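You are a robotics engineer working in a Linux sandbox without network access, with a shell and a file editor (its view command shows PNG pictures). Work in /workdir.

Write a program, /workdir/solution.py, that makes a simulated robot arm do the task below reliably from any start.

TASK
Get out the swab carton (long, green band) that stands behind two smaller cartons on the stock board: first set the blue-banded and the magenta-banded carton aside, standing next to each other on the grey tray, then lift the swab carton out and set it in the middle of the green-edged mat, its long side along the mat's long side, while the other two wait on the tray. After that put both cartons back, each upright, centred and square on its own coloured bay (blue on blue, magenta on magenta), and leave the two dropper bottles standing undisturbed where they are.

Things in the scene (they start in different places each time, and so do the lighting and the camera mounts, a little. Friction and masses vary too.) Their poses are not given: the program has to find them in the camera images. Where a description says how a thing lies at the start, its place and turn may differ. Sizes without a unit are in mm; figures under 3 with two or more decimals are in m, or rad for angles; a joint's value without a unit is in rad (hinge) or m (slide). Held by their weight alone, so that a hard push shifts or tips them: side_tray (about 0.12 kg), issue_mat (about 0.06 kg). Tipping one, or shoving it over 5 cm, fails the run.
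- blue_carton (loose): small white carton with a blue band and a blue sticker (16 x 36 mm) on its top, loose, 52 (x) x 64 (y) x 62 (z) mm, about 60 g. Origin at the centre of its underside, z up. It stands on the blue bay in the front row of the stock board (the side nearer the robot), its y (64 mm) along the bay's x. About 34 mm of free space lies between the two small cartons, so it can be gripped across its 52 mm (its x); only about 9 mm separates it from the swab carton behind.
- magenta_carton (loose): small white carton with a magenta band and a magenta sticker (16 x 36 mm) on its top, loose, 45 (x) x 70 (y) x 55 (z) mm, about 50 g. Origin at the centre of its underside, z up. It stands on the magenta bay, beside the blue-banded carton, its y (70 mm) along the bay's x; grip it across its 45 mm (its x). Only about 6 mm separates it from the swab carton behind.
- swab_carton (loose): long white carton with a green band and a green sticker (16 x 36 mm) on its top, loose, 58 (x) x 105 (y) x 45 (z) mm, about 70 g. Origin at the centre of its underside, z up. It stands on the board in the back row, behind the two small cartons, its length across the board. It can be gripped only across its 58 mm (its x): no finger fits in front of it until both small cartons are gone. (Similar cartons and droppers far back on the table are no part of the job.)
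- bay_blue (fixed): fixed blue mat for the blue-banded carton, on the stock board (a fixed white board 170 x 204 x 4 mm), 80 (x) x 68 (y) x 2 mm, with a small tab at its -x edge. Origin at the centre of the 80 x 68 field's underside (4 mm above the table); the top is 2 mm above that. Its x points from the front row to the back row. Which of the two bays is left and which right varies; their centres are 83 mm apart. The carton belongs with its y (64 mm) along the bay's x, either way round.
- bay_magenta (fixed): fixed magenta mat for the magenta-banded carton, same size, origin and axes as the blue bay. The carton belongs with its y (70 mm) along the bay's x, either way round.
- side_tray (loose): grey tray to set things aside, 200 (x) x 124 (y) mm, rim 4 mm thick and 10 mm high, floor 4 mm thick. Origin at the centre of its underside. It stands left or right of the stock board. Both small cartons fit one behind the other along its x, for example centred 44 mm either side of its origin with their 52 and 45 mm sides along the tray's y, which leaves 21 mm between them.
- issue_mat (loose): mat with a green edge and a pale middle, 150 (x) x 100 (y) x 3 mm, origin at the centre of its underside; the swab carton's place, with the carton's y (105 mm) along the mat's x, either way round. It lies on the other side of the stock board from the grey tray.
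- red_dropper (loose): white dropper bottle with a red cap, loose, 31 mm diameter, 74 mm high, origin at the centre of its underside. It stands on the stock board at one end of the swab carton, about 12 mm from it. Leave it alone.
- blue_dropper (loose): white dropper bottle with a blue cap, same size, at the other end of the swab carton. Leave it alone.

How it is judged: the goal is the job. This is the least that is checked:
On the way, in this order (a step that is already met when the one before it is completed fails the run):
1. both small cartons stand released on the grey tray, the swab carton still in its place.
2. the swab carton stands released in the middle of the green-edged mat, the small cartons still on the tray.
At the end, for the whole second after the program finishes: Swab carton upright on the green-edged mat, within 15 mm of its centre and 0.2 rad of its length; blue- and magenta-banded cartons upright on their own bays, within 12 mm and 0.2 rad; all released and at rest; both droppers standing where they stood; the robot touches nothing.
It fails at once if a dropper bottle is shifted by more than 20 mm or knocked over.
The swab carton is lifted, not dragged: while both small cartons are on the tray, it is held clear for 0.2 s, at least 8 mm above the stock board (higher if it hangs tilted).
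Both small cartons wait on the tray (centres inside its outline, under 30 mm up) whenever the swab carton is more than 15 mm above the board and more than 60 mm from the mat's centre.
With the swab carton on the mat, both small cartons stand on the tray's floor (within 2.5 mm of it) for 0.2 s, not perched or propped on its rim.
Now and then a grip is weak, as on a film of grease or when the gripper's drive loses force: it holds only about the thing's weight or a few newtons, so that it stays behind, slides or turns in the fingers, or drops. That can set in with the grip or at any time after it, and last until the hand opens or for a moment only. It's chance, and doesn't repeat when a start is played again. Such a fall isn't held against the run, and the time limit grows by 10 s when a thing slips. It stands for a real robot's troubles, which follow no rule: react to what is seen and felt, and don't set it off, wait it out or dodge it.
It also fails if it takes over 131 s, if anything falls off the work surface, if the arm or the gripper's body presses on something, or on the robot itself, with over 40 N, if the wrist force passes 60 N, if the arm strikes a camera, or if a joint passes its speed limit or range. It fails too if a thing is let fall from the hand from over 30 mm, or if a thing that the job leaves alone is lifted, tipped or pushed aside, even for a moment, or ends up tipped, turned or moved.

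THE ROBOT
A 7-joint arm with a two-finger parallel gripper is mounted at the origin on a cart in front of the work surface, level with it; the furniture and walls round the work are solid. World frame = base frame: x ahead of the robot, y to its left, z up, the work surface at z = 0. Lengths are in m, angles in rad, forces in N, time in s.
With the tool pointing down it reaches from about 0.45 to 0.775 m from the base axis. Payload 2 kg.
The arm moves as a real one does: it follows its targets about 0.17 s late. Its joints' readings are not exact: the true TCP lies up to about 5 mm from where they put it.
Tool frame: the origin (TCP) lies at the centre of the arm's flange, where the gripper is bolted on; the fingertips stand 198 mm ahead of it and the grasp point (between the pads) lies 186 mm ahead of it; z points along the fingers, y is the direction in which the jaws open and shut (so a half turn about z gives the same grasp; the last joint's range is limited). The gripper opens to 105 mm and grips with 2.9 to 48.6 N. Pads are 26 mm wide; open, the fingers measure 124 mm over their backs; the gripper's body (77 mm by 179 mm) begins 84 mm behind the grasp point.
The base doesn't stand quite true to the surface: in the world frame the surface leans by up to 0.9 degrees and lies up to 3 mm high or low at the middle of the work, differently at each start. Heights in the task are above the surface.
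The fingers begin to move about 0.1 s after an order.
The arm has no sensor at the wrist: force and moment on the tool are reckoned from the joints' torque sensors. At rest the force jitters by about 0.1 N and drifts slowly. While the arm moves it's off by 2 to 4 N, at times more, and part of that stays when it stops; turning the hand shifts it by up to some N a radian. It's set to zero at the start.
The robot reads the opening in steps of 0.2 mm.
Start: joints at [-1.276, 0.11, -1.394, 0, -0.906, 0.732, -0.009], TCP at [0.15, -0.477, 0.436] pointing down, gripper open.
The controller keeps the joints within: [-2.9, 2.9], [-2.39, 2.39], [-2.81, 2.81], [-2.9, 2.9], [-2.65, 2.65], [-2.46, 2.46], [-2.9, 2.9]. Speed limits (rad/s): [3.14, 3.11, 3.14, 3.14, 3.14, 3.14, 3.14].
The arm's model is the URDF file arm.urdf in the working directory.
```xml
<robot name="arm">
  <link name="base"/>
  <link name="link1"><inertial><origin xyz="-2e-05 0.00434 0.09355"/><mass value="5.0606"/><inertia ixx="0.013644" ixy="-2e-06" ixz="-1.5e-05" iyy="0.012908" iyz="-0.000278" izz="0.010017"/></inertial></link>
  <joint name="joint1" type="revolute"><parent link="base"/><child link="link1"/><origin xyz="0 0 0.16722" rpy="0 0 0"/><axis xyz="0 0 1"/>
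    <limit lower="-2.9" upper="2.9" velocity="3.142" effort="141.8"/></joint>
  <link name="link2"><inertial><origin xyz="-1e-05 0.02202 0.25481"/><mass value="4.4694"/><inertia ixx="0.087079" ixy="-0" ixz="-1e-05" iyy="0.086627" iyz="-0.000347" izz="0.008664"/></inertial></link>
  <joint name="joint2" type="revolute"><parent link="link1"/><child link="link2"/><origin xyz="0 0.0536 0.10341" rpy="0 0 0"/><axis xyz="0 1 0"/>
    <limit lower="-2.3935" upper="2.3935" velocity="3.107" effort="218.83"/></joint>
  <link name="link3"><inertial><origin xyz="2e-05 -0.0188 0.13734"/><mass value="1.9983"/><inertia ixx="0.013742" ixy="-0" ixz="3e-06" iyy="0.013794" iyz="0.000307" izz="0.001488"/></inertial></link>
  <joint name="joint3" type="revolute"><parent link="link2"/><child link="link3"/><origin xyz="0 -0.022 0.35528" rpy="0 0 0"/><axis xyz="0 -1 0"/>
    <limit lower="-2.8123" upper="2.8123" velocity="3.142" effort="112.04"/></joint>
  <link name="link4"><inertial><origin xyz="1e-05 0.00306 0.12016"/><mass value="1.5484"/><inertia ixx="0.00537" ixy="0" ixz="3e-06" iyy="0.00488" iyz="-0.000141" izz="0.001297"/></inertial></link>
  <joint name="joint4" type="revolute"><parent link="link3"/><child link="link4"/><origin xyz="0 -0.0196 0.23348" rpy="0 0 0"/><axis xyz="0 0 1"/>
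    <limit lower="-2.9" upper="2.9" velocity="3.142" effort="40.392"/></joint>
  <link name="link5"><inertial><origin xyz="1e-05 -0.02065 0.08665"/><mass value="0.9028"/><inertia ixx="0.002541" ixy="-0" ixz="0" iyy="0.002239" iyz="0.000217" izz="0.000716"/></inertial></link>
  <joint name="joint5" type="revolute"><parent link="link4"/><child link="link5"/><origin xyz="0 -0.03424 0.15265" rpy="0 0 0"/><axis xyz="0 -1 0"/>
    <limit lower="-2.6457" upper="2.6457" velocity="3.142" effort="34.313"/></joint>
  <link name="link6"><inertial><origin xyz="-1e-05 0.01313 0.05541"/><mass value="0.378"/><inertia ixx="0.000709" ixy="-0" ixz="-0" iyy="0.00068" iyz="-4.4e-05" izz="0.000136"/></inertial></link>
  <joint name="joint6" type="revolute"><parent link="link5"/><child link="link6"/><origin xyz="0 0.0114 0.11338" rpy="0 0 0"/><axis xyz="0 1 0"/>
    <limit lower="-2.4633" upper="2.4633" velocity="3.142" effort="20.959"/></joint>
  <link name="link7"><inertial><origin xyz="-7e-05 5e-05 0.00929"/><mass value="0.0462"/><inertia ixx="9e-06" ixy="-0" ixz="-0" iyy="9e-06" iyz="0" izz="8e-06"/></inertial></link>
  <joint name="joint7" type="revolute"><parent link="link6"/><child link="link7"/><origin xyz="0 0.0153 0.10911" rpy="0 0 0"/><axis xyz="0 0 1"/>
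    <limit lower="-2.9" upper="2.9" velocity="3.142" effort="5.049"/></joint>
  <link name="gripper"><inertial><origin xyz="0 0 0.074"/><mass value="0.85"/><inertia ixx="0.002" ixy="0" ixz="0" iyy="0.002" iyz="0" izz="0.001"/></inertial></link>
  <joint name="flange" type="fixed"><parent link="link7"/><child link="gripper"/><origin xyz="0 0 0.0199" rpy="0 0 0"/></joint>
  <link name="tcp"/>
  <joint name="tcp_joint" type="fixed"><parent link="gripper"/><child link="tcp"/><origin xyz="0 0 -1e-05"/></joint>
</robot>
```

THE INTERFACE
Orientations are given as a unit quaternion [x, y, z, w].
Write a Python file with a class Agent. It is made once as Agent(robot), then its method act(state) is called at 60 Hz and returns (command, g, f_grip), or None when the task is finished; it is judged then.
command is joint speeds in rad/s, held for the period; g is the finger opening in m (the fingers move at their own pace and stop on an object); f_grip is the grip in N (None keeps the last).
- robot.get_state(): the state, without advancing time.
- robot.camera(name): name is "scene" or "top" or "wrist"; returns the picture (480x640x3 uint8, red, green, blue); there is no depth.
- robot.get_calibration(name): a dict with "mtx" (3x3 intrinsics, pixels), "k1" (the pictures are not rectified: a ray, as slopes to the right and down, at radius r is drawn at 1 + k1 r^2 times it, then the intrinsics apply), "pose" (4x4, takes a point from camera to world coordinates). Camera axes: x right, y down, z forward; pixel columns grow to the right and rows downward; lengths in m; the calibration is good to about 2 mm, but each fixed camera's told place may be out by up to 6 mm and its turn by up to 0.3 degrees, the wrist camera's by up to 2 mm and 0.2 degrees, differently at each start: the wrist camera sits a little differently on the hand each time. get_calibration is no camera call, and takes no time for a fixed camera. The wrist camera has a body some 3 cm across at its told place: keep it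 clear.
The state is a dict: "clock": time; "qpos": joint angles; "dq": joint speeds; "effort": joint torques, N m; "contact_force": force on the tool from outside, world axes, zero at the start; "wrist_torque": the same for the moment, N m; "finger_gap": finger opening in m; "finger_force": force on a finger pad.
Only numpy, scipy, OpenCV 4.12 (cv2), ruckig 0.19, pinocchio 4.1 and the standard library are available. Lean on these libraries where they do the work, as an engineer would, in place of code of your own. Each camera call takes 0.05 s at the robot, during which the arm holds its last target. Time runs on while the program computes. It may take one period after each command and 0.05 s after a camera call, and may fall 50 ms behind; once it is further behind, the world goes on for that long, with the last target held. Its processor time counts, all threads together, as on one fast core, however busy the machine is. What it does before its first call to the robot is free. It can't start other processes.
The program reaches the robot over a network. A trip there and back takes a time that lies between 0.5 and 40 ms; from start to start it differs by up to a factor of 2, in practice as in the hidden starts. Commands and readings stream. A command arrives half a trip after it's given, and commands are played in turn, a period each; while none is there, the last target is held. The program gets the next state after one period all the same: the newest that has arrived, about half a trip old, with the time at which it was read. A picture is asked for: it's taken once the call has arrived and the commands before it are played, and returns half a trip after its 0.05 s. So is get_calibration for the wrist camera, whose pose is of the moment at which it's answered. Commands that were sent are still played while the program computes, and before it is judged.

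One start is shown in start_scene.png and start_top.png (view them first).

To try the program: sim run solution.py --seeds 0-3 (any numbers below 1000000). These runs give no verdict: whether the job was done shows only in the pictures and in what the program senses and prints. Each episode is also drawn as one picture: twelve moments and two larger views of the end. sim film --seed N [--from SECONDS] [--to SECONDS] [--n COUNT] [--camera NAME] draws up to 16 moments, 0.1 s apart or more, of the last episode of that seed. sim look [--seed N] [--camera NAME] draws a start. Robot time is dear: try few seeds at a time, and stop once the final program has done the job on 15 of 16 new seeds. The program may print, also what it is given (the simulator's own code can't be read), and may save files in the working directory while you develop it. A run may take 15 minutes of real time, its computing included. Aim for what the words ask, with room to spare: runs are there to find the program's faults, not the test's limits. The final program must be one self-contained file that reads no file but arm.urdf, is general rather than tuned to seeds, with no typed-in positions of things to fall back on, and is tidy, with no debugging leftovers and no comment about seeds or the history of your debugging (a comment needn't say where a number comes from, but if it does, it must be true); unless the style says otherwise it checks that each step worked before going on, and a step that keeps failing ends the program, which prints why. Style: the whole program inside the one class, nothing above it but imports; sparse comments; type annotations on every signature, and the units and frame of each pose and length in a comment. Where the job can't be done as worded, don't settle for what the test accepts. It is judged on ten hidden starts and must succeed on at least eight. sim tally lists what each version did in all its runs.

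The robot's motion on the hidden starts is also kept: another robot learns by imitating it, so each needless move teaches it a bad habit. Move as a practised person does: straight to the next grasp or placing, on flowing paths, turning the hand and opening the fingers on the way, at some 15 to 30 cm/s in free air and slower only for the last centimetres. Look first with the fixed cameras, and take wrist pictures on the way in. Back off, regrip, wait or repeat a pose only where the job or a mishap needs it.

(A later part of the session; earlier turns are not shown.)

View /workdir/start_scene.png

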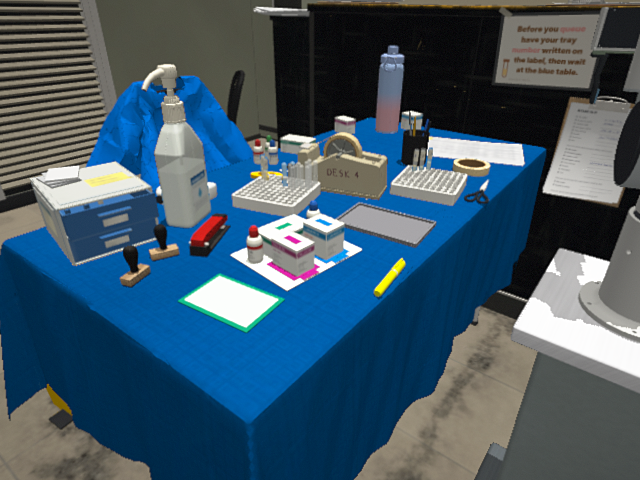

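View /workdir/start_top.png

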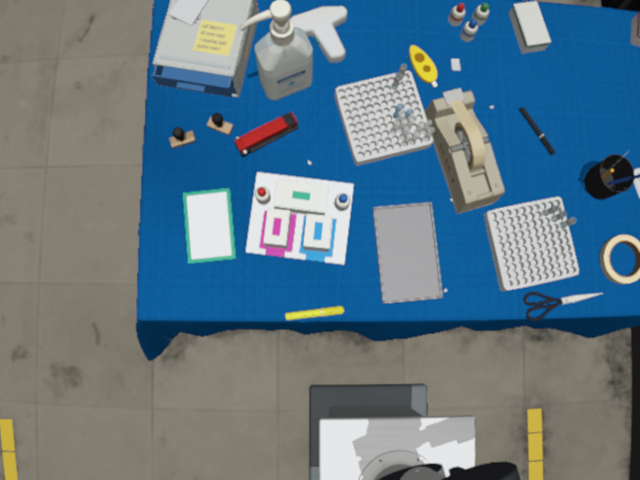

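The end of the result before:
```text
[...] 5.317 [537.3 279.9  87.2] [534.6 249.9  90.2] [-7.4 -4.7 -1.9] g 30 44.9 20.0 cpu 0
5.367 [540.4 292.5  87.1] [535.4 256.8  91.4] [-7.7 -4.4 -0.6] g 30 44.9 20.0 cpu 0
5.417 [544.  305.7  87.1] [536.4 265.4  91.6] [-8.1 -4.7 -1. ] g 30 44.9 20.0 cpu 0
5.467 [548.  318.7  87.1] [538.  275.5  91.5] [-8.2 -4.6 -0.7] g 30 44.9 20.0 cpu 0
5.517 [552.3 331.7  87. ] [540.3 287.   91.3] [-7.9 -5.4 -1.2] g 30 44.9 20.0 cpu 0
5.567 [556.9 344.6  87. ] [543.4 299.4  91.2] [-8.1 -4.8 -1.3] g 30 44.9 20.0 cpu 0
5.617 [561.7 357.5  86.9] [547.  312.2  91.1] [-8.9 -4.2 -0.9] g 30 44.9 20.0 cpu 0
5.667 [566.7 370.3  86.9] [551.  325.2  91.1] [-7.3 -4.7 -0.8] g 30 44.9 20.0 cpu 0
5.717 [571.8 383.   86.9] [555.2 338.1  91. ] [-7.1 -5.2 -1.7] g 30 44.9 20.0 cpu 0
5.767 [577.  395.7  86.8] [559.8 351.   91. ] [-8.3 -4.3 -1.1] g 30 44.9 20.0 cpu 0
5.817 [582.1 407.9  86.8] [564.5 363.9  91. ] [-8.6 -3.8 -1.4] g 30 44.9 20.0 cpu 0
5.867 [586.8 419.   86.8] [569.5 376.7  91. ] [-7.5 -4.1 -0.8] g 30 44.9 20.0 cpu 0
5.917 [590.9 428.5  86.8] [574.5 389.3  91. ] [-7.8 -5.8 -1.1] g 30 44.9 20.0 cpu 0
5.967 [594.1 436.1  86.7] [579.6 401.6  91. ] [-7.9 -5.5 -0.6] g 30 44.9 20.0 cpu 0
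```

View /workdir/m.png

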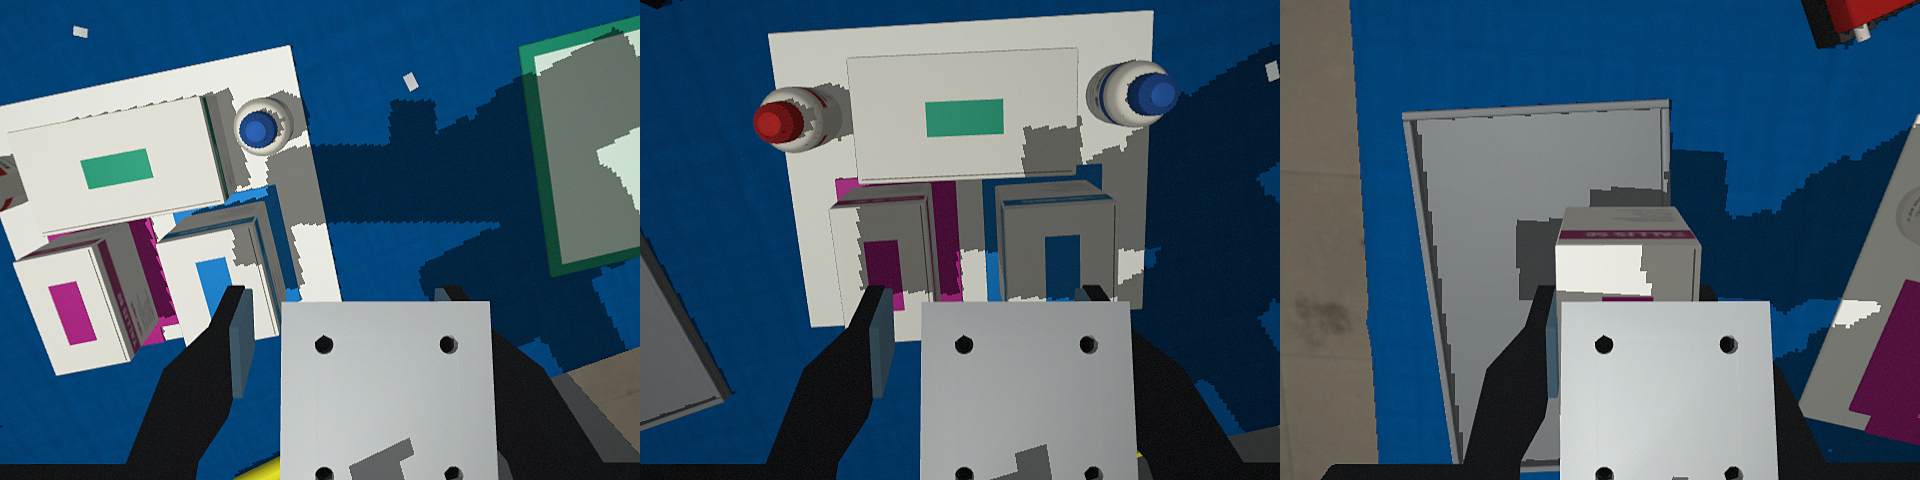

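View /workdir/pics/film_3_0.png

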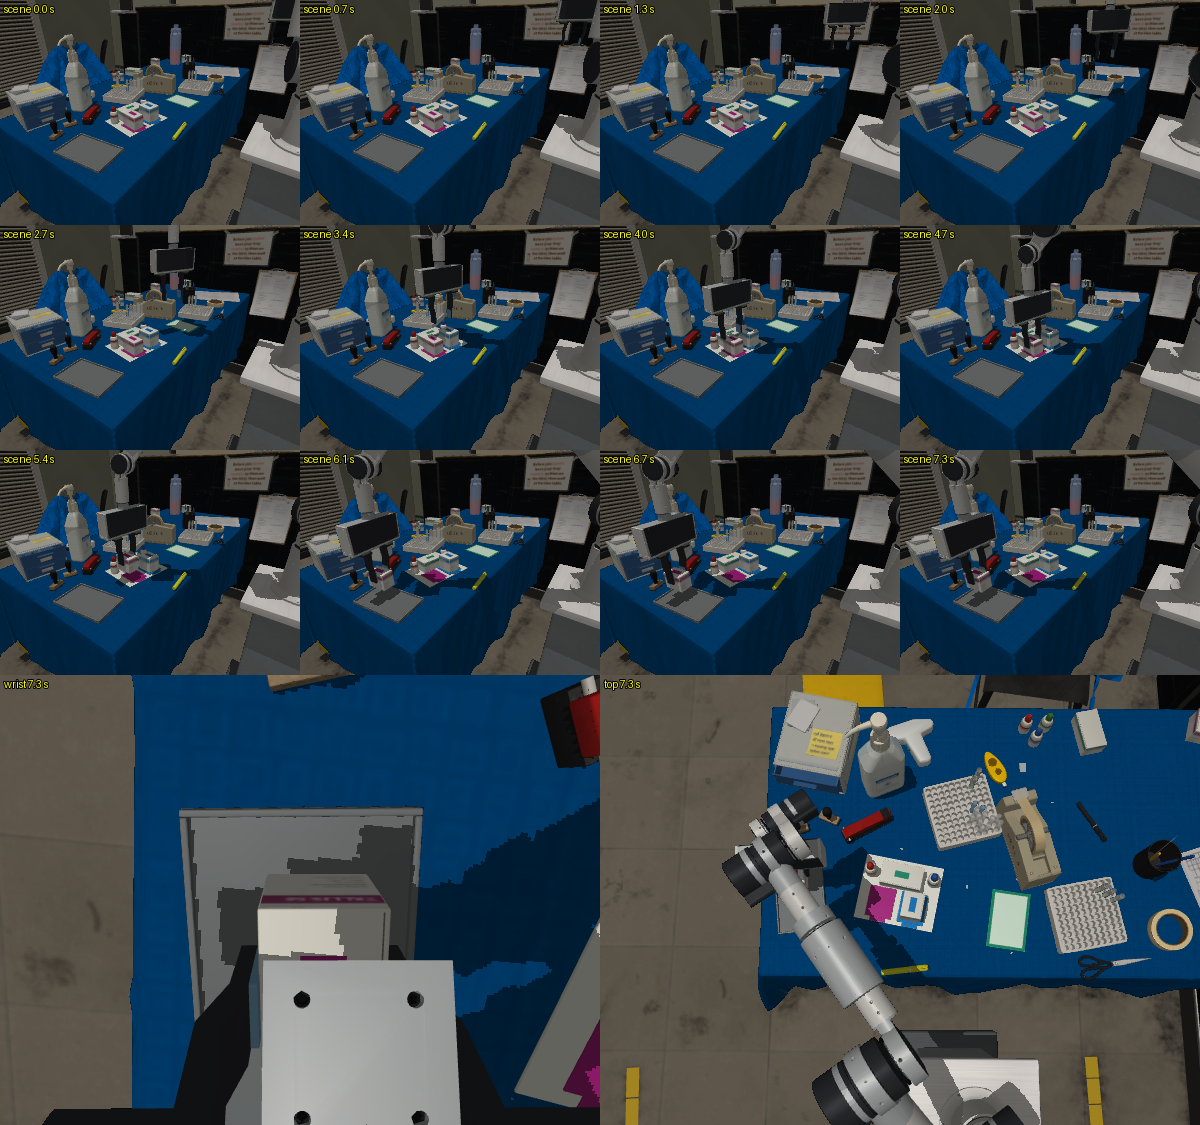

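```bash
cd /workdir; for s in 1 2 3 4 5 6; do sim look --seed $s --camera wrist; done >/dev/null; python3 - <<'E'
import cv2,numpy as np,glob,os
F=sorted(glob.glob('pics/look_*'),key=os.path.getmtime)[-6:]
I=[cv2.imread(f)[240:400] for f in F]
for i in I: i[40,::4]=(0,0,255)
cv2.imwrite('m.png',np.vstack([np.hstack(I[:3]),np.hstack(I[3:])]))
s=open('solution.py').read()
a=s.index("    def transfer(");b=s.index("    def clearance(")
s=s[:a]+'''    def stands_on(self, name: str, place: str, slot: float) -> bool:
        goal = self.goal(name, place, slot)
        error = self.facing(self.cartons[name], goal[3]) - goal
        distance, turn = (0.012, 0.15) if place == "tray" else (0.007, 0.08)  # m, rad
        return np.hypot(*error[:2]) < distance and abs(error[3]) < turn

    def transfer(self, name: str, place: str, slot: float = 0.0) -> Steps:
        for _ in range(self.TRIES):
            try:
                yield from self.reach(name, self.goal(name, place, slot))
                yield from self.grip(name)
                yield from self.carry(name, self.goal(name, place, slot))
                yield from self.lower(name, place, slot)
                yield from self.release(name)
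            except self.Failure as failure:
                print(f"{name} carton: {failure}")
                yield from self.relocate(name)
            if self.stands_on(name, place, slot):
                return
        raise self.Failure(f"the {name} carton is not in its place ({place}) after {self.TRIES} tries")

    def hover(self, pose: np.ndarray) -> np.ndarray:
        """World hand pose clear of everything on the board, from which the wrist camera sees a world pose."""
        height = self.droppers[0][2] + self.HEADROOM + self.FINGERTIP
        return self.at_height(self.shifted(pose, (-self.STAND_OFF, 0.0, 0.0)), height)

    def reach(self, name: str, goal: np.ndarray) -> Steps:
        """Brings the open fingers round a carton that is bound for the world pose `goal`."""
        start = self.target()
        above = self.hover(self.facing(self.cartons[name], goal[3]))
        # The path bows round the base and keeps its height until late.
        bow = self.at_height((start + above) / 2, start[2])
        if self.apart(start, above) > 0.3:
            bow[:2] *= max(1.0, 2 * self.INNER_REACH / np.linalg.norm(bow[:2]) - 1)
        self.move([bow, above], overlap=np.inf)
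        self.open_for(name)
        if not self.registered:
            yield from self.follow(0.65)
            self.register(self.look("wrist"))
            self.move([self.hover(self.facing(self.cartons[name], above[3]))], overlap=np.inf)
        yield from self.follow(0.22)
        view = self.look("wrist")
        seen = self.find_carton(view, name, self.cartons[name][2])
        if seen is None:
            raise self.Failure("not seen under the hand")
        self.cartons[name] = self.facing(seen, above[3])
        if name == "green":
            self.refine_place(view, "blue")
            self.refine_place(view, "magenta")
        self.move([self.hover(self.cartons[name])], overlap=np.inf)
        self.move([self.cartons[name] - self.UP * self.GRASP_DEPTH], 0.16, overlap=0.3)
        yield from self.follow()

    def open_for(self, name: str) -> None:
        self.opening = self.CARTONS[name][1] + self.JAW_ROOM[name]

    def holds(self, name: str) -> bool:
        return abs(self.state["finger_gap"] - self.CARTONS[name][1]) < 0.004

    def grip(self, name: str) -> Steps:
        self.opening = self.CARTONS[name][1] - 0.012

        def closed() -> bool:
            return self.holds(name) and abs(self.history[-4]["finger_gap"] - self.state["finger_gap"]) < 0.0005

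        if not (yield from self.wait(closed, 1.2)):
            raise self.Failure("the fingers did not close on it")

    def carry(self, name: str, goal: np.ndarray) -> Steps:
        """Lifts the gripped carton and takes it nearly over the world pose `goal`."""
        lift = self.UP * (self.CARRY_LIFT - self.GRASP_DEPTH)
        route = self.plan_route(name, self.cartons[name] + lift, goal + lift)
        self.move([route[0]])
        self.move(list(route[1:]), overlap=0.25)
        while self.time_left() > 0.22:
            yield from self.track_load(name)

    def track_load(self, name: str) -> Steps:
        if not self.holds(name):
            raise self.Failure("it slipped out of the fingers")
        self.cartons[name] = self.hand_pose() + self.UP * self.GRASP_DEPTH
        yield

    def lower(self, name: str, place: str, slot: float) -> Steps:
        """Lowers the carton until its support is felt, slowly for the last stretch."""
        view = self.look("wrist")
        self.refine_place(view, place)
        down = self.goal(name, place, slot) - self.UP * self.GRASP_DEPTH
        slow = down + self.UP * (0.010 + self.sag(view, name))
        self.move([self.at_height(down, self.target()[2])], overlap=np.inf)
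        self.move([slow], 0.16, overlap=0.25)
        self.move([down - self.UP * 0.018], 0.025, overlap=0.2)
        forces = []  # N, world z, while still in the air
        while self.time_left() > 0:
            force = self.state["contact_force"][2]
            rise = force - np.median(forces) if forces else 0.0
            high = self.hand_pose()[2] > slow[2] + 0.003
            if rise > (2 if high else 1) * self.TOUCH:
                self.origin, self.strokes = self.target(self.time), []
                return
            if high or not forces:
                forces.append(force)
            yield from self.track_load(name)
        raise self.Failure("no support was felt under it")

    def release(self, name: str) -> Steps:
        """Lets go, draws back and measures where the carton stands."""
        self.open_for(name)
        if not (yield from self.wait(lambda: not self.holds(name), 1.0)):
            raise self.Failure("the fingers did not open")
        self.move([self.hover(self.target())])
        yield from self.follow(0.2)
        seen = self.fit(self.look("wrist"), self.cartons[name], self.STICKER, name, 0.008)
        if seen is None:
            raise self.Failure("not seen where it was set down")
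        self.cartons[name] = seen

    def relocate(self, name: str) -> Steps:
        """Stops, opens the hand and finds the carton again, from farther off if need be."""
        yield from self.brake()
        self.open_for(name)
        yield from self.wait(lambda: self.state["finger_gap"] > self.opening - 0.012, 1.0)
        above = self.hover(self.facing(self.cartons[name], self.target()[3]))
        self.move([self.at_height(self.target(), above[2])])
        top = self.droppers[0][2] - self.DROPPER[2] + self.CARTONS[name][2]
        for offset in ((-0.02, 0.0, 0.02), (-0.06, 0.0, 0.14)):
            self.move([self.shifted(above, offset)], overlap=0.3)
            yield from self.follow()
            seen = self.find_carton(self.look("wrist"), name, top)
            if seen is not None:
                self.cartons[name] = seen
                return
        raise self.Failure(f"the {name} carton is not standing upright anywhere near the hand")

'''+s[b:]
s=s.replace("        self.rise()\n","")
s=s.replace("JAW_ROOM = 0.022 ",'JAW_ROOM = {"blue": 0.022, "magenta": 0.022, "green": 0.030} ')
s=s.replace("    TRIES = 4","    TOUCH = 4.0  # N\n    TRIES = 4")
s=s.replace("    INNER_REACH =","    STAND_OFF = 0.028  # m along the hand's -x, so that the gripper's body hides no sticker\n    CLEAR_ROWS = 280  # rows of the wrist picture above the gripper\n    INNER_REACH =")
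s=s.replace('''    def hand_position(self) -> np.ndarray:
        """The measured grasp point [m], world frame."""
        return self.hand_frame(self.state["qpos"])[:3, 3]''','''    def hand_pose(self) -> np.ndarray:
        """The hand's measured world pose."""
        return self.pose_of(self.hand_frame(self.state["qpos"]))''')
s=s.replace('''    def wait(''','''    def brake(self) -> Steps:
        """Slows to rest along the path and drops the rest of it."""
        for slowed in np.linspace(0.0, 1.0, 15):
            self.time -= slowed * self.PERIOD
            yield
        self.origin, self.strokes = self.target(self.time), []

    def wait(''')
s=s.replace('''@ self.mount
        return view''','''@ self.mount
            view["image"] = view["image"][:self.CLEAR_ROWS]
        return view''')
s=s.replace('''        drops = np.nan_to_num(-np.diff(self.colours(view, scans) @ self.CONTRAST[kind])).clip(0)
        peaks = cv2.GaussianBlur(drops, (7, 1), 0).argmax(axis=1)
        drops *= np.abs(np.arange(drops.shape[1]) - peaks[:, None]) <= 5
        strength = drops.sum(axis=1)
        seen = strength > 20
        if seen.mean() < 0.5:
''','''        rgb = self.colours(view, scans)
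        visible = np.isfinite(rgb).all(axis=(1, 2))
        # Dividing by the brightness keeps the edges of shadows out.
        drops = np.nan_to_num(-np.diff(rgb @ self.CONTRAST[kind] / (rgb.sum(axis=2) + 10))).clip(0)
        peaks = cv2.GaussianBlur(drops, (7, 1), 0).argmax(axis=1)
        drops *= np.abs(np.arange(drops.shape[1]) - peaks[:, None]) <= 4
        strength = drops.sum(axis=1)
        seen = visible & (strength > 0.06)
        if seen.sum() < 12:
''')
s=s.replace("good.mean() >= 0.5 and","good.sum() >= 0.6 * visible.sum() and").replace("(low, 60, 60)","(low, 60, 35)")
s=s.replace('''    def find_flat(''','''    def sag(self, view: dict, name: str) -> float:
        """How far [m] the gripped carton has slid down, from the end of its sticker."""
        depths = np.arange(0.0, 0.025, 0.001)
        ends = np.array([[[self.STICKER[0] / 2, 0.0, self.GRASP_DEPTH - depth] for depth in depths]])  # m, hand frame
        rgb = np.nan_to_num(self.colours(dict(view, image=view["whole"], pose=self.mount), ends))
        return float(np.max(depths * (self.hue_mask({"image": rgb.astype(np.uint8)}, name)[0] > 0)))

    def find_flat(''').replace('''view["image"] = view["image"][:''','''view["whole"], view["image"] = view["image"], view["image"][:''')
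open('solution.py','w').write(s)
w=open('wrap.txt').read()
w=w.replace("    def fault","""    def sag(s,v,n):
        r=super().sag(v,n);s.say('  sag',r);return r
    def stands_on(s,n,p,sl):
        r=super().stands_on(n,p,sl);g=s.goal(n,p,sl);e=s.facing(s.cartons[n],g[3])-g;s.say('stands',n,p,r,e);print(f"{s.state['clock']:.1f}",n,p,r,(e[:4]*1000).round(1));return r
    def fault""")
open('wrap.txt','w').write(w)
E
sed -i "s/V\[i\]\['image'\]/V[i].get('whole',V[i]['image'])/" v.py
cat solution.py wrap.txt > dev.py; sim run dev.py --seeds 0; python3 l.py 99733
```

View /workdir/m.png

```text
seed 0: ran (37.27 s, 0.1 s of it while the program computed)
  peaks (forces smoothed over 0.04 s; joint_speed as a share of its limit): {'wrist_N': 21.65, 'joint_speed': 0.42}
  printed:
    7.9 magenta tray True [ 0.9  0.2  3.  -1. ]
    blue carton: not seen under the hand
    10.1 blue tray False [   3.7 -285.9    2.2 -316.6]
    15.1 blue tray True [-0.9 -0.4  1.4  5.5]
    green carton: not seen under the hand
    17.6 green mat False [ 108.8  268.8   -0.4 1510.7]
    23.3 green mat True [ 1.3 -0.9 -1.4  1.7]
    29.9 blue blue True [ 1.   0.1  4.3 -1.7]
    35.7 magenta magenta True [ 0.3 -0.   4.8 -1.6]
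    log 99733
seed 0 drawn, picture: /workdir/pics/film_4_0.png
1 run
0.06 look 0 top 0.058
0.06   carton blue [ 0.5258  0.1512  0.066  -0.1853 -0.    ]
0.06   carton magenta [ 0.543   0.2343  0.059  -0.1874 -0.    ]
0.06   carton green [0.6041 0.1782 0.049  1.3506 0.    ]
3.04 look 1 wrist 0.05
3.04   carton blue None
3.04   carton magenta None
3.04   carton green [0.5961 0.1823 0.0476 1.3644 0.    ]
3.53 look 2 wrist 0.058
3.53   carton magenta [ 0.5331  0.2385  0.0597 -0.1786 -0.    ]
4.67 route 0.003 [  9.  13.  12.  25.  21.  34.  59.  82. 102. 119. 131. 139.]
6.17 look 3 wrist 0.05
6.17   place tray [0. 0. 0. 0. 0.]
6.17   sag 0.0
7.90 look 4 wrist 0.05
7.90 stands magenta tray True [ 0.0009  0.0002  0.003  -0.001  -0.0019]
9.31 look 5 wrist 0.058
9.31   carton blue None
10.14 look 6 wrist 0.05
10.14   carton blue [ 0.517   0.1533  0.0667 -0.1829 -0.    ]
10.14 stands blue tray False [ 0.0037 -0.2859  0.0022 -0.3166 -0.    ]
10.53 look 7 wrist 0.05
10.53   carton blue [ 0.5169  0.1533  0.0664 -0.1836 -0.    ]
11.61 route 0.003 [10. 14. 20. 26. 27. 34. 43. 48. 34. 26. 24. 22.]
13.33 look 8 wrist 0.058
13.33   place tray [0. 0. 0. 0. 0.]
13.33   sag 0.0
15.10 look 9 wrist 0.05
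15.10 stands blue tray True [-0.0009 -0.0004  0.0014  0.0055 -0.0019]
16.71 look 10 wrist 0.058
16.71   carton green None
17.56 look 11 wrist 0.05
17.56   carton green [0.5973 0.1782 0.0462 1.3666 0.    ]
17.56 stands green mat False [ 0.1088  0.2688 -0.0004  1.5107  0.    ]
17.93 look 12 wrist 0.05
17.93   carton green [0.5973 0.1782 0.0462 1.3653 0.    ]
17.93   place blue [-0.001  -0.0047  0.     -0.0116  0.    ]
17.93   place magenta [-0.0014 -0.0059  0.     -0.0055  0.    ]
19.16 route 0.005 [ 10.  -4.   4.   9.  15.  51.  73.  77.  81. 106. 132. 145.]
21.32 look 13 wrist 0.058
21.32   place mat [ 0.0022 -0.0027  0.     -0.0042  0.    ]
21.32   sag 0.0
23.27 look 14 wrist 0.05
23.27 stands green mat True [ 0.0013 -0.0009 -0.0014  0.0017 -0.002 ]
25.47 look 15 wrist 0.05
25.47   carton blue [0.5128 0.4394 0.0673 0.1349 0.    ]
26.55 route 0.002 [22. 24. 26. 35. 49. 53. 53. 51. 47. 42. 33. 30.]
28.29 look 16 wrist 0.058
28.29   place blue [0.     0.002  0.     0.0093 0.    ]
28.29   sag 0.0
29.93 look 17 wrist 0.05
29.93 stands blue blue True [ 0.001   0.0001  0.0043 -0.0017 -0.0022]
31.35 look 18 wrist 0.058
31.35   carton magenta [0.602  0.4535 0.0601 0.1359 0.    ]
32.48 route 0.004 [141. 132. 118.  99.  76.  50.  36.  25.  32.  34.  30.  19.]
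34.03 look 19 wrist 0.05
34.03   place magenta [-0.0012  0.0013  0.      0.0073  0.    ]
34.03   sag 0.0
35.67 look 20 wrist 0.05
35.67 stands magenta magenta True [ 0.0003 -0.      0.0048 -0.0016 -0.0026]
```

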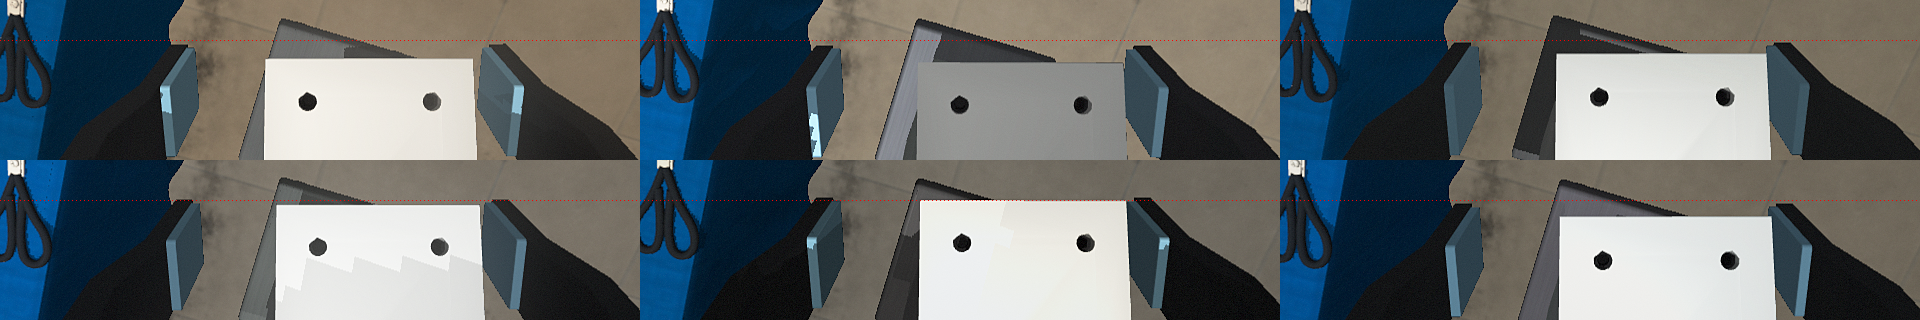

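```bash
cd /workdir; python3 v.py 99733 1 3 4 5 8 10 12 13 14 16 17 20; python3 l.py 99733 6.2 8.0 3;echo; python3 l.py 99733 21.8 23.0 3; echo;python3 l.py 99733 28.7 29.7 3
```

View /workdir/m.png

```bash
cd /workdir; sim film --seed 0 --from 18.6 --to 20.8 --n 12 --camera wrist; python3 l.py 99733 18.6 20.6 4
```

```text
6.200 [599.  446.9  83.5] [594.7 428.8  87.6] [-7.2 -4.1 -1.1] g 33 44.9 20.0 cpu 0
6.250 [600.  449.6  82.6] [597.4 435.3  86.9] [-7.7 -4.6 -1.7] g 33 44.9 20.0 cpu 1
6.300 [600.3 450.7  80.2] [598.9 439.6  86.5] [-8.1 -4.8 -1.7] g 33 44.9 20.0 cpu 0
6.350 [600.4 451.   76. ] [600.3 443.2  86.3] [-7.8 -4.6 -1.1] g 33 44.9 20.0 cpu 0
6.400 [600.4 451.   70.7] [601.8 446.3  85.9] [-7.8 -5.  -0.7] g 33 44.9 20.0 cpu 0
6.450 [600.4 451.   65. ] [602.6 448.3  84.2] [-7.4 -4.2  0.5] g 33 44.9 20.0 cpu 0
6.500 [600.4 451.   59.6] [601.8 448.7  80.9] [-7.9 -4.2 -0.3] g 33 44.9 20.0 cpu 0
6.550 [600.4 451.   55.2] [602.5 450.   77.8] [-8.  -4.3  0.9] g 33 44.9 20.0 cpu 0
6.600 [600.4 451.   51.9] [603.3 451.1  73.4] [-7.7 -4.   1.4] g 33 44.9 20.0 cpu 0
6.650 [600.4 451.   49.7] [602.9 451.2  67.8] [-7.6 -3.5  0.7] g 33 44.9 20.0 cpu 0
6.700 [600.4 451.   48.3] [602.  450.9  62.1] [-7.3 -2.7  0.2] g 33 44.9 20.0 cpu 0
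6.750 [600.4 451.   47.1] [601.3 450.7  57.2] [-7.8 -2.7  0.2] g 33 44.9 20.0 cpu 0
6.800 [600.4 451.   45.8] [600.8 450.6  53.6] [-8.7 -2.9 -0.1] g 33 44.9 20.0 cpu 0
6.850 [600.4 451.   44.6] [600.7 450.7  51.1] [-8.3 -3.  -0.3] g 33 44.9 20.0 cpu 0
6.900 [600.4 451.   43.3] [600.8 450.9  49.5] [-8.7 -3.1  0.6] g 33 44.9 20.0 cpu 0
6.950 [600.4 451.   42.1] [600.9 451.1  48.1] [-8.8 -3.   0.6] g 33 44.9 20.0 cpu 0
7.000 [600.4 451.   40.8] [601.  451.3  46.8] [-8.9 -2.8  0.2] g 33 44.9 20.0 cpu 0
7.050 [600.4 451.   39.6] [601.  451.3  45.5] [-8.8 -3.4  0.3] g 33 44.9 20.0 cpu 0
7.100 [600.4 451.   38.7] [600.9 451.3  44.2] [-11.   -3.9  13.3] g 67 44.9 20.0 cpu 0
7.150 [600.4 451.   38.7] [601.2 451.5  44.1] [-13.5  -6.5  21.2] g 67 44.9 20.0 cpu 0
7.200 [600.4 451.   38.7] [601.2 451.5  44.1] [-14.8  -7.3  23.4] g 67 44.9 20.0 cpu 0
7.250 [600.4 451.   38.7] [601.4 451.7  42.6] [-8.3 -2.8  0.2] g 67 48.6 0.0 cpu 0
7.300 [600.4 451.   38.8] [600.8 451.2  40.9] [-8.1 -3.2 -0.2] g 67 55.6 0.0 cpu 0
7.350 [600.1 450.9  39.7] [600.3 450.8  39.8] [-8.  -3.1  0.1] g 67 62.7 0.0 cpu 0
7.400 [599.2 450.8  41.9] [600.1 450.7  39.4] [-8.  -3.4  0.2] g 67 65.5 0.0 cpu 0
7.450 [597.7 450.6  45.9] [600.1 450.7  39.4] [-7.8 -3.4  0.6] g 67 66.5 0.0 cpu 0
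7.500 [595.4 450.3  51.8] [599.9 450.6  39.2] [-7.6 -3.4  0.7] g 67 66.9 0.0 cpu 0
7.550 [592.4 449.9  59.5] [599.6 450.7  38.9] [-7.5 -3.2 -0.4] g 67 66.9 0.0 cpu 0
7.600 [589.  449.4  68.3] [598.3 450.7  40.4] [-6.5 -3.  -2.1] g 67 67.0 0.0 cpu 0
7.650 [585.4 448.9  77.6] [595.7 450.1  44.8] [-6.6 -3.3 -3.3] g 67 67.0 0.0 cpu 0
7.700 [581.9 448.5  86.7] [593.  449.6  52. ] [-6.8 -3.  -3.6] g 67 67.0 0.0 cpu 0
7.750 [578.7 448.   94.8] [590.2 449.5  61.5] [-6.8 -3.1 -3.4] g 67 67.0 0.0 cpu 0
7.800 [576.2 447.7 101.4] [587.3 449.5  71.9] [-6.8 -2.8 -2.7] g 67 67.0 0.0 cpu 0
7.850 [574.4 447.5 106.2] [584.4 449.5  82.3] [-6.6 -3.6 -1.7] g 74 67.0 0.0 cpu 14
7.950 [573.2 447.  109. ] [579.2 449.3  99.3] [-7.4 -3.6 -1.3] g 74 67.0 0.0 cpu 0
8.000 [572.4 445.7 110.3] [577.5 449.2 104.2] [-7.4 -3.7 -1.2] g 74 67.0 0.0 cpu 0

21.800 [490.7 -93.4  39.4] [494.8 -93.2  57.2] [-5.9 -1.   0.1] g 46 57.8 20.0 cpu 1
21.850 [490.7 -93.4  37.8] [493.6 -93.3  51.4] [-5.9 -1.4  0.2] g 46 57.8 20.0 cpu 1
21.900 [490.7 -93.4  36.5] [492.4 -93.2  46.4] [-6.5 -1.9  0.1] g 46 57.8 20.0 cpu 0
21.950 [490.7 -93.4  35.2] [491.6 -93.2  42.6] [-6.9 -1.8  0. ] g 46 57.8 20.0 cpu 0
22.000 [490.7 -93.4  34. ] [491.3 -93.3  40. ] [-7.3 -1.6  0.3] g 46 57.8 20.0 cpu 0
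22.050 [490.7 -93.4  32.7] [491.4 -93.4  38.3] [-7.4 -1.5  0.7] g 46 57.8 20.0 cpu 0
22.100 [490.7 -93.4  31.5] [491.5 -93.5  37. ] [-7.4 -1.6  0.8] g 46 57.8 20.0 cpu 1
22.150 [490.7 -93.4  30.2] [491.6 -93.6  35.8] [-7.4 -1.5  0.4] g 46 57.8 20.0 cpu 0
22.200 [490.7 -93.4  29. ] [491.7 -93.6  34.5] [-7.2 -1.6  0.3] g 46 57.8 20.0 cpu 0
22.250 [490.7 -93.4  27.7] [491.7 -93.6  33.2] [-7.6 -1.7  0.2] g 46 57.8 20.0 cpu 0
22.300 [490.7 -93.4  26.5] [491.6 -93.6  31.9] [-7.2 -1.4  0.4] g 46 57.8 20.0 cpu 0
22.350 [490.7 -93.4  25.2] [491.5 -93.6  30.5] [-7.2 -1.3  0.4] g 46 57.8 20.0 cpu 0
22.400 [490.7 -93.4  24. ] [491.5 -93.6  29.2] [-7.3 -1.2  0.5] g 46 57.8 20.0 cpu 0
22.450 [490.7 -93.4  24. ] [491.7 -93.7  28.4] [-10.1  -0.5  19.3] g 88 57.8 20.0 cpu 0
22.500 [490.7 -93.4  24. ] [491.7 -93.7  28.4] [-12.1  -0.3  26. ] g 88 57.8 20.0 cpu 0
22.550 [490.7 -93.4  24. ] [491.8 -93.7  27.7] [-7.8 -1.6  0.1] g 88 59.8 0.0 cpu 0
22.600 [490.7 -93.4  24. ] [491.  -93.6  26.2] [-7.  -1.8  0.7] g 88 66.2 0.0 cpu 0
22.650 [490.6 -93.3  24.5] [490.1 -93.3  25. ] [-6.7 -2.1  0.5] g 88 73.9 0.0 cpu 0
22.700 [490.  -93.3  26.2] [489.6 -93.3  24.5] [-6.5 -2.   0.1] g 88 82.0 0.0 cpu 0
22.750 [488.9 -93.1  29.7] [489.8 -93.3  24.4] [-6.2 -1.9  0.2] g 88 85.8 0.0 cpu 0
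22.800 [487.2 -92.8  35.1] [490.1 -93.4  24.4] [-6.5 -1.7  0.2] g 88 87.2 0.0 cpu 0
22.850 [484.8 -92.5  42.4] [490.1 -93.4  24.6] [-6.  -1.8 -0.5] g 88 87.7 0.0 cpu 0
22.900 [481.9 -92.1  51.4] [488.6 -93.1  26.3] [-5.7 -1.7 -1.7] g 88 87.9 0.0 cpu 0
22.950 [478.7 -91.6  61.6] [485.9 -92.5  30.2] [-5.8 -2.2 -2.5] g 88 88.0 0.0 cpu 0
23.000 [475.3 -91.1  72.1] [482.9 -92.   36.2] [-6.1 -3.4 -1.6] g 88 88.0 0.0 cpu 0

28.708 [516.9 152.6  59.9] [519.4 154.3  80.9] [-5.5 -1.   0.8] g 40 51.9 20.0 cpu 0
28.758 [516.9 152.6  57.3] [518.9 154.1  75.2] [-5.7 -0.8  1.2] g 40 51.9 20.0 cpu 0
28.808 [516.9 152.6  55.7] [518.  153.9  69.4] [-6.3 -0.5  0.2] g 40 51.9 20.0 cpu 0
28.858 [516.9 152.6  54.5] [517.3 153.6  64.3] [-7.  -0.7 -0.3] g 40 51.9 20.0 cpu 0
28.908 [516.9 152.6  53.2] [516.8 153.5  60.5] [-7.1 -1.3  0.3] g 40 51.9 20.0 cpu 0
28.958 [516.9 152.6  52. ] [516.8 153.5  57.9] [-7.  -1.7  0.5] g 40 51.9 20.0 cpu 0
29.008 [516.9 152.6  50.7] [517.  153.4  56.2] [-6.9 -1.5  0.8] g 40 51.9 20.0 cpu 1
29.058 [516.9 152.6  49.5] [517.4 153.3  54.9] [-7.3 -1.5  0.7] g 40 51.9 20.0 cpu 0
29.108 [516.9 152.6  48.2] [517.6 153.1  53.7] [-7.4 -2.2  0.8] g 40 51.9 20.0 cpu 0
29.158 [516.9 152.6  47.4] [517.8 153.1  52.5] [-7.5 -2.7  8.1] g 74 51.9 20.0 cpu 0
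29.208 [516.9 152.6  47.4] [517.9 153.1  52.4] [-12.5  -2.9  22.5] g 74 51.9 20.0 cpu 0
29.258 [516.9 152.6  47.4] [517.9 153.1  52.4] [-14.4  -3.2  23.8] g 74 51.9 20.0 cpu 0
29.308 [516.9 152.6  47.4] [518.3 153.2  51.2] [-6.4 -1.8  2.2] g 74 55.6 0.0 cpu 0
29.358 [516.8 152.6  47.5] [517.5 152.9  49.6] [-6.8 -2.1  1.3] g 74 62.7 0.0 cpu 0
29.408 [516.5 152.7  48.3] [516.7 152.7  48.4] [-6.8 -2.2  0.8] g 74 69.6 0.0 cpu 0
29.458 [515.5 152.8  50.5] [516.4 152.6  48. ] [-6.7 -1.8  0.5] g 74 72.4 0.0 cpu 0
29.508 [513.8 153.2  54.4] [516.5 152.7  47.9] [-6.6 -1.9  0.7] g 74 73.4 0.0 cpu 0
29.558 [511.3 153.6  60.2] [516.7 152.7  47.9] [-7.1 -1.9  0.5] g 74 73.8 0.0 cpu 0
29.608 [508.1 154.2  67.6] [516.5 152.7  48.4] [-6.1 -1.7 -0.9] g 74 73.9 0.0 cpu 0
29.658 [504.5 154.9  75.9] [514.7 152.1  50.7] [-5.6 -2.2 -2.4] g 74 73.9 0.0 cpu 0
```

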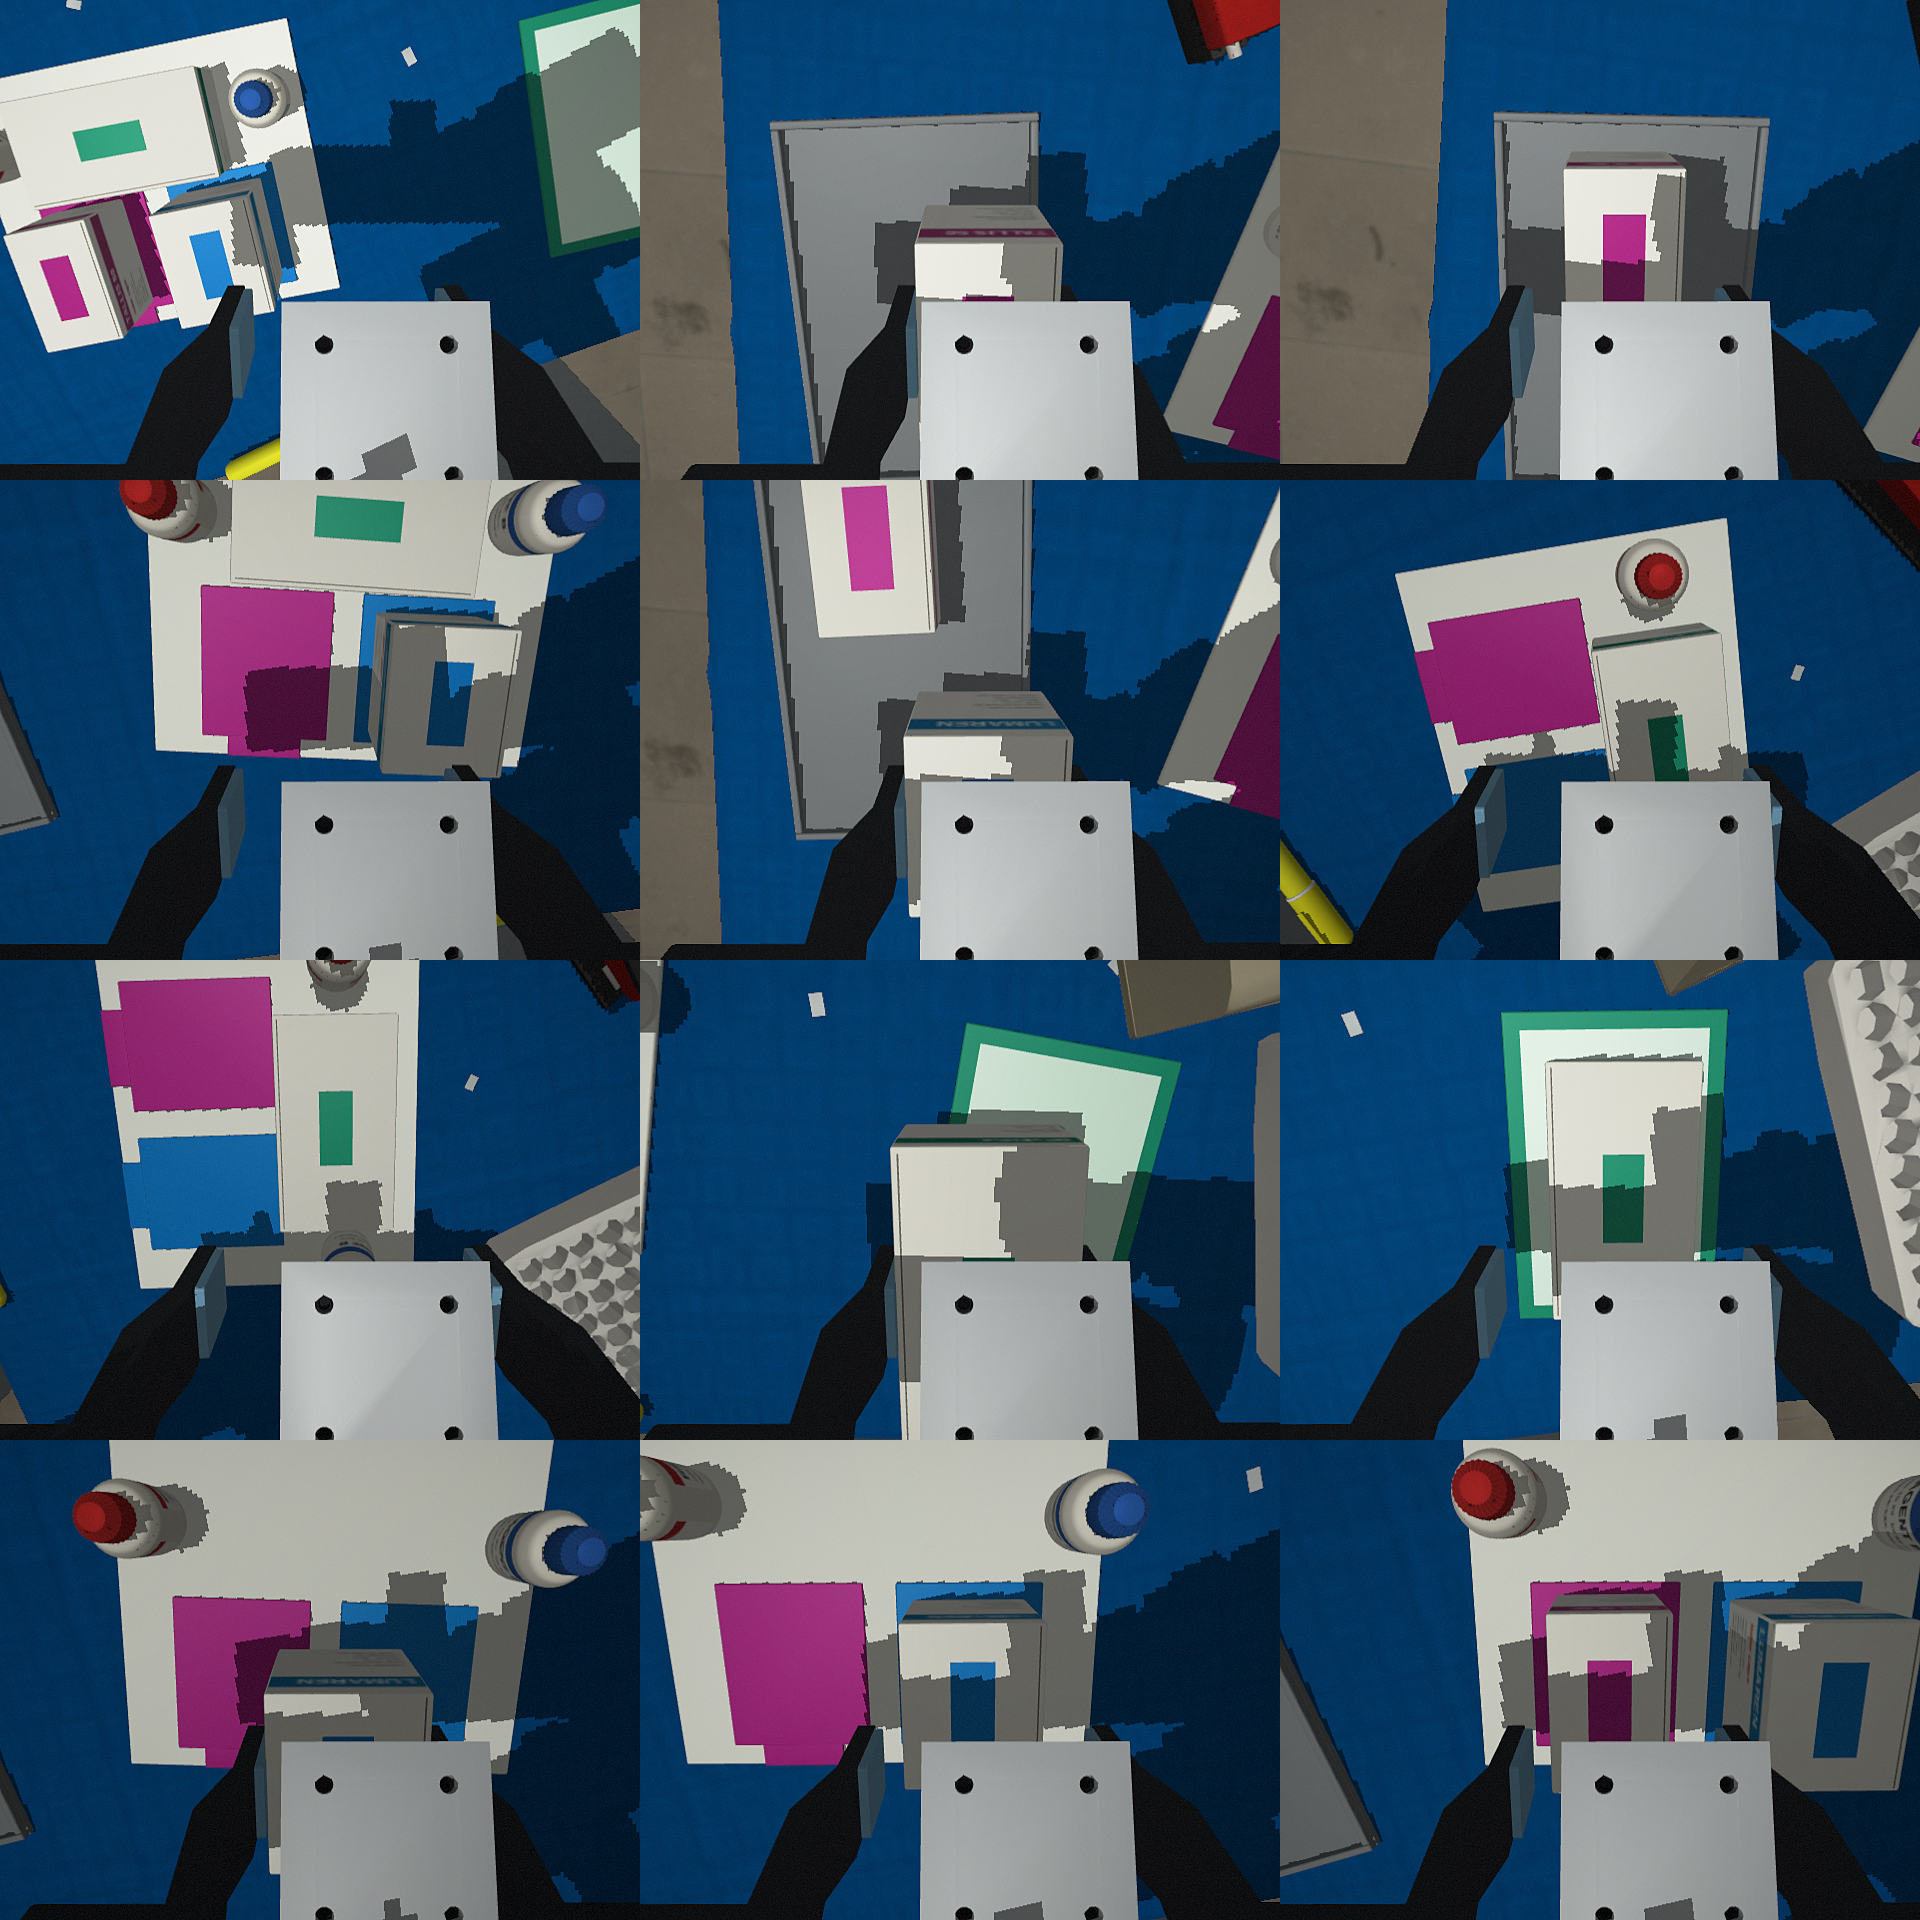

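```text
picture: /workdir/pics/part_0_0.png
18.608 [597.  176.8  34.4] [596.2 169.3  57.5] [ -6.1 -12.2   0.9] g 88 88.0 0.0 cpu 0
18.675 [597.3 177.9  31.1] [596.7 172.4  47.9] [ -5.9 -11.1   0.6] g 88 88.0 0.0 cpu 1
18.742 [597.3 178.2  30.2] [596.8 175.   39.9] [ -7.  -11.6   0. ] g 88 88.0 0.0 cpu 0
18.808 [597.3 178.2  30.2] [596.8 176.7  34.4] [ -6.2 -11.1   0.1] g 46 88.0 0.0 cpu 0
18.875 [597.3 178.2  30.2] [597.  177.6  31.8] [ -6.3 -11.9   0. ] g 46 88.0 0.0 cpu 0
18.942 [597.3 178.2  30.2] [597.5 178.   31.3] [ -6.  -12.4   0.3] g 46 84.2 0.0 cpu 0
19.008 [597.3 178.2  30.2] [598.  178.2  31.4] [ -6.4 -12.3  -0.2] g 46 74.6 0.0 cpu 0
19.075 [597.3 178.2  30.2] [598.2 178.2  31.4] [ -6.1 -12.7  -0.1] g 46 63.5 0.0 cpu 1
19.142 [597.3 178.2  30.2] [598.2 178.2  31.4] [ -6.2 -12.4   0. ] g 46 57.8 20.0 cpu 1
19.208 [597.3 178.2  30.5] [598.2 178.2  31.4] [ -6.1 -12.4  -0.1] g 46 57.8 20.0 cpu 0
19.275 [597.3 178.2  32.6] [598.2 178.2  31.4] [ -6.1 -12.3   0.1] g 46 57.8 20.0 cpu 0
19.342 [597.3 178.2  37.9] [598.2 178.2  31.4] [ -6.1 -12.2  -0. ] g 46 57.8 20.0 cpu 0
19.408 [597.3 178.2  46. ] [598.2 178.2  31.4] [ -5.9 -12.2   0.3] g 46 57.8 20.0 cpu 0
19.475 [597.3 178.2  55. ] [596.3 177.7  31.6] [ -4.4 -11.3  -1.7] g 46 57.8 20.0 cpu 0
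19.542 [597.3 178.2  63.4] [594.1 177.1  35.3] [-3.8 -9.8 -3.2] g 46 57.8 20.0 cpu 0
19.608 [596.2 177.7  69.2] [593.9 177.   43.7] [ -5.1 -10.2  -3.2] g 46 57.8 20.0 cpu 0
19.675 [592.8 176.1  71.8] [595.9 177.5  54.3] [ -6.1 -10.7  -1.8] g 46 57.8 20.0 cpu 1
19.742 [586.2 172.9  72.2] [597.2 177.9  63.6] [ -5.5 -10.7  -1.3] g 46 57.8 20.0 cpu 0
19.808 [576.8 167.7  72.2] [596.8 177.8  70.3] [ -5.4 -11.1  -1.8] g 46 57.8 20.0 cpu 0
19.875 [564.9 160.3  72.2] [593.1 176.7  74.5] [ -4.  -10.2  -1.4] g 46 57.8 20.0 cpu 0
19.942 [551.6 150.7  72.2] [583.6 173.9  75.1] [-4.3 -9.6 -0.7] g 46 57.8 20.0 cpu 0
20.008 [538.7 139.6  72.2] [572.8 169.   75. ] [-4.2 -8.7 -1. ] g 46 57.8 20.0 cpu 0
20.075 [527.1 127.7  72.3] [560.7 161.2  75.1] [-4.2 -8.  -1.1] g 46 57.8 20.0 cpu 0
20.142 [516.9 115.4  72.3] [548.2 151.3  75.4] [-5.3 -8.6 -1.3] g 46 57.8 20.0 cpu 0
20.208 [508.1 102.6  72.3] [536.3 140.2  75.7] [-6.1 -9.  -1.5] g 46 57.8 20.0 cpu 0
20.275 [500.5  89.6  72.3] [525.4 128.1  75.9] [-6.  -9.8 -2.2] g 46 57.8 20.0 cpu 0
20.342 [494.   76.4  72.3] [515.8 115.6  76. ] [-6.4 -9.5 -1.2] g 46 57.8 20.0 cpu 0
20.408 [488.6  63.1  72.3] [507.5 102.7  76. ] [-6.7 -8.6 -1.6] g 46 57.8 20.0 cpu 1
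20.475 [484.2  49.7  72.4] [500.3  89.6  76. ] [-5.3 -7.8 -1.8] g 46 57.8 20.0 cpu 1
20.542 [480.7  36.4  72.4] [494.2  76.3  75.9] [-6.3 -7.4 -1.5] g 46 57.8 20.0 cpu 0
```

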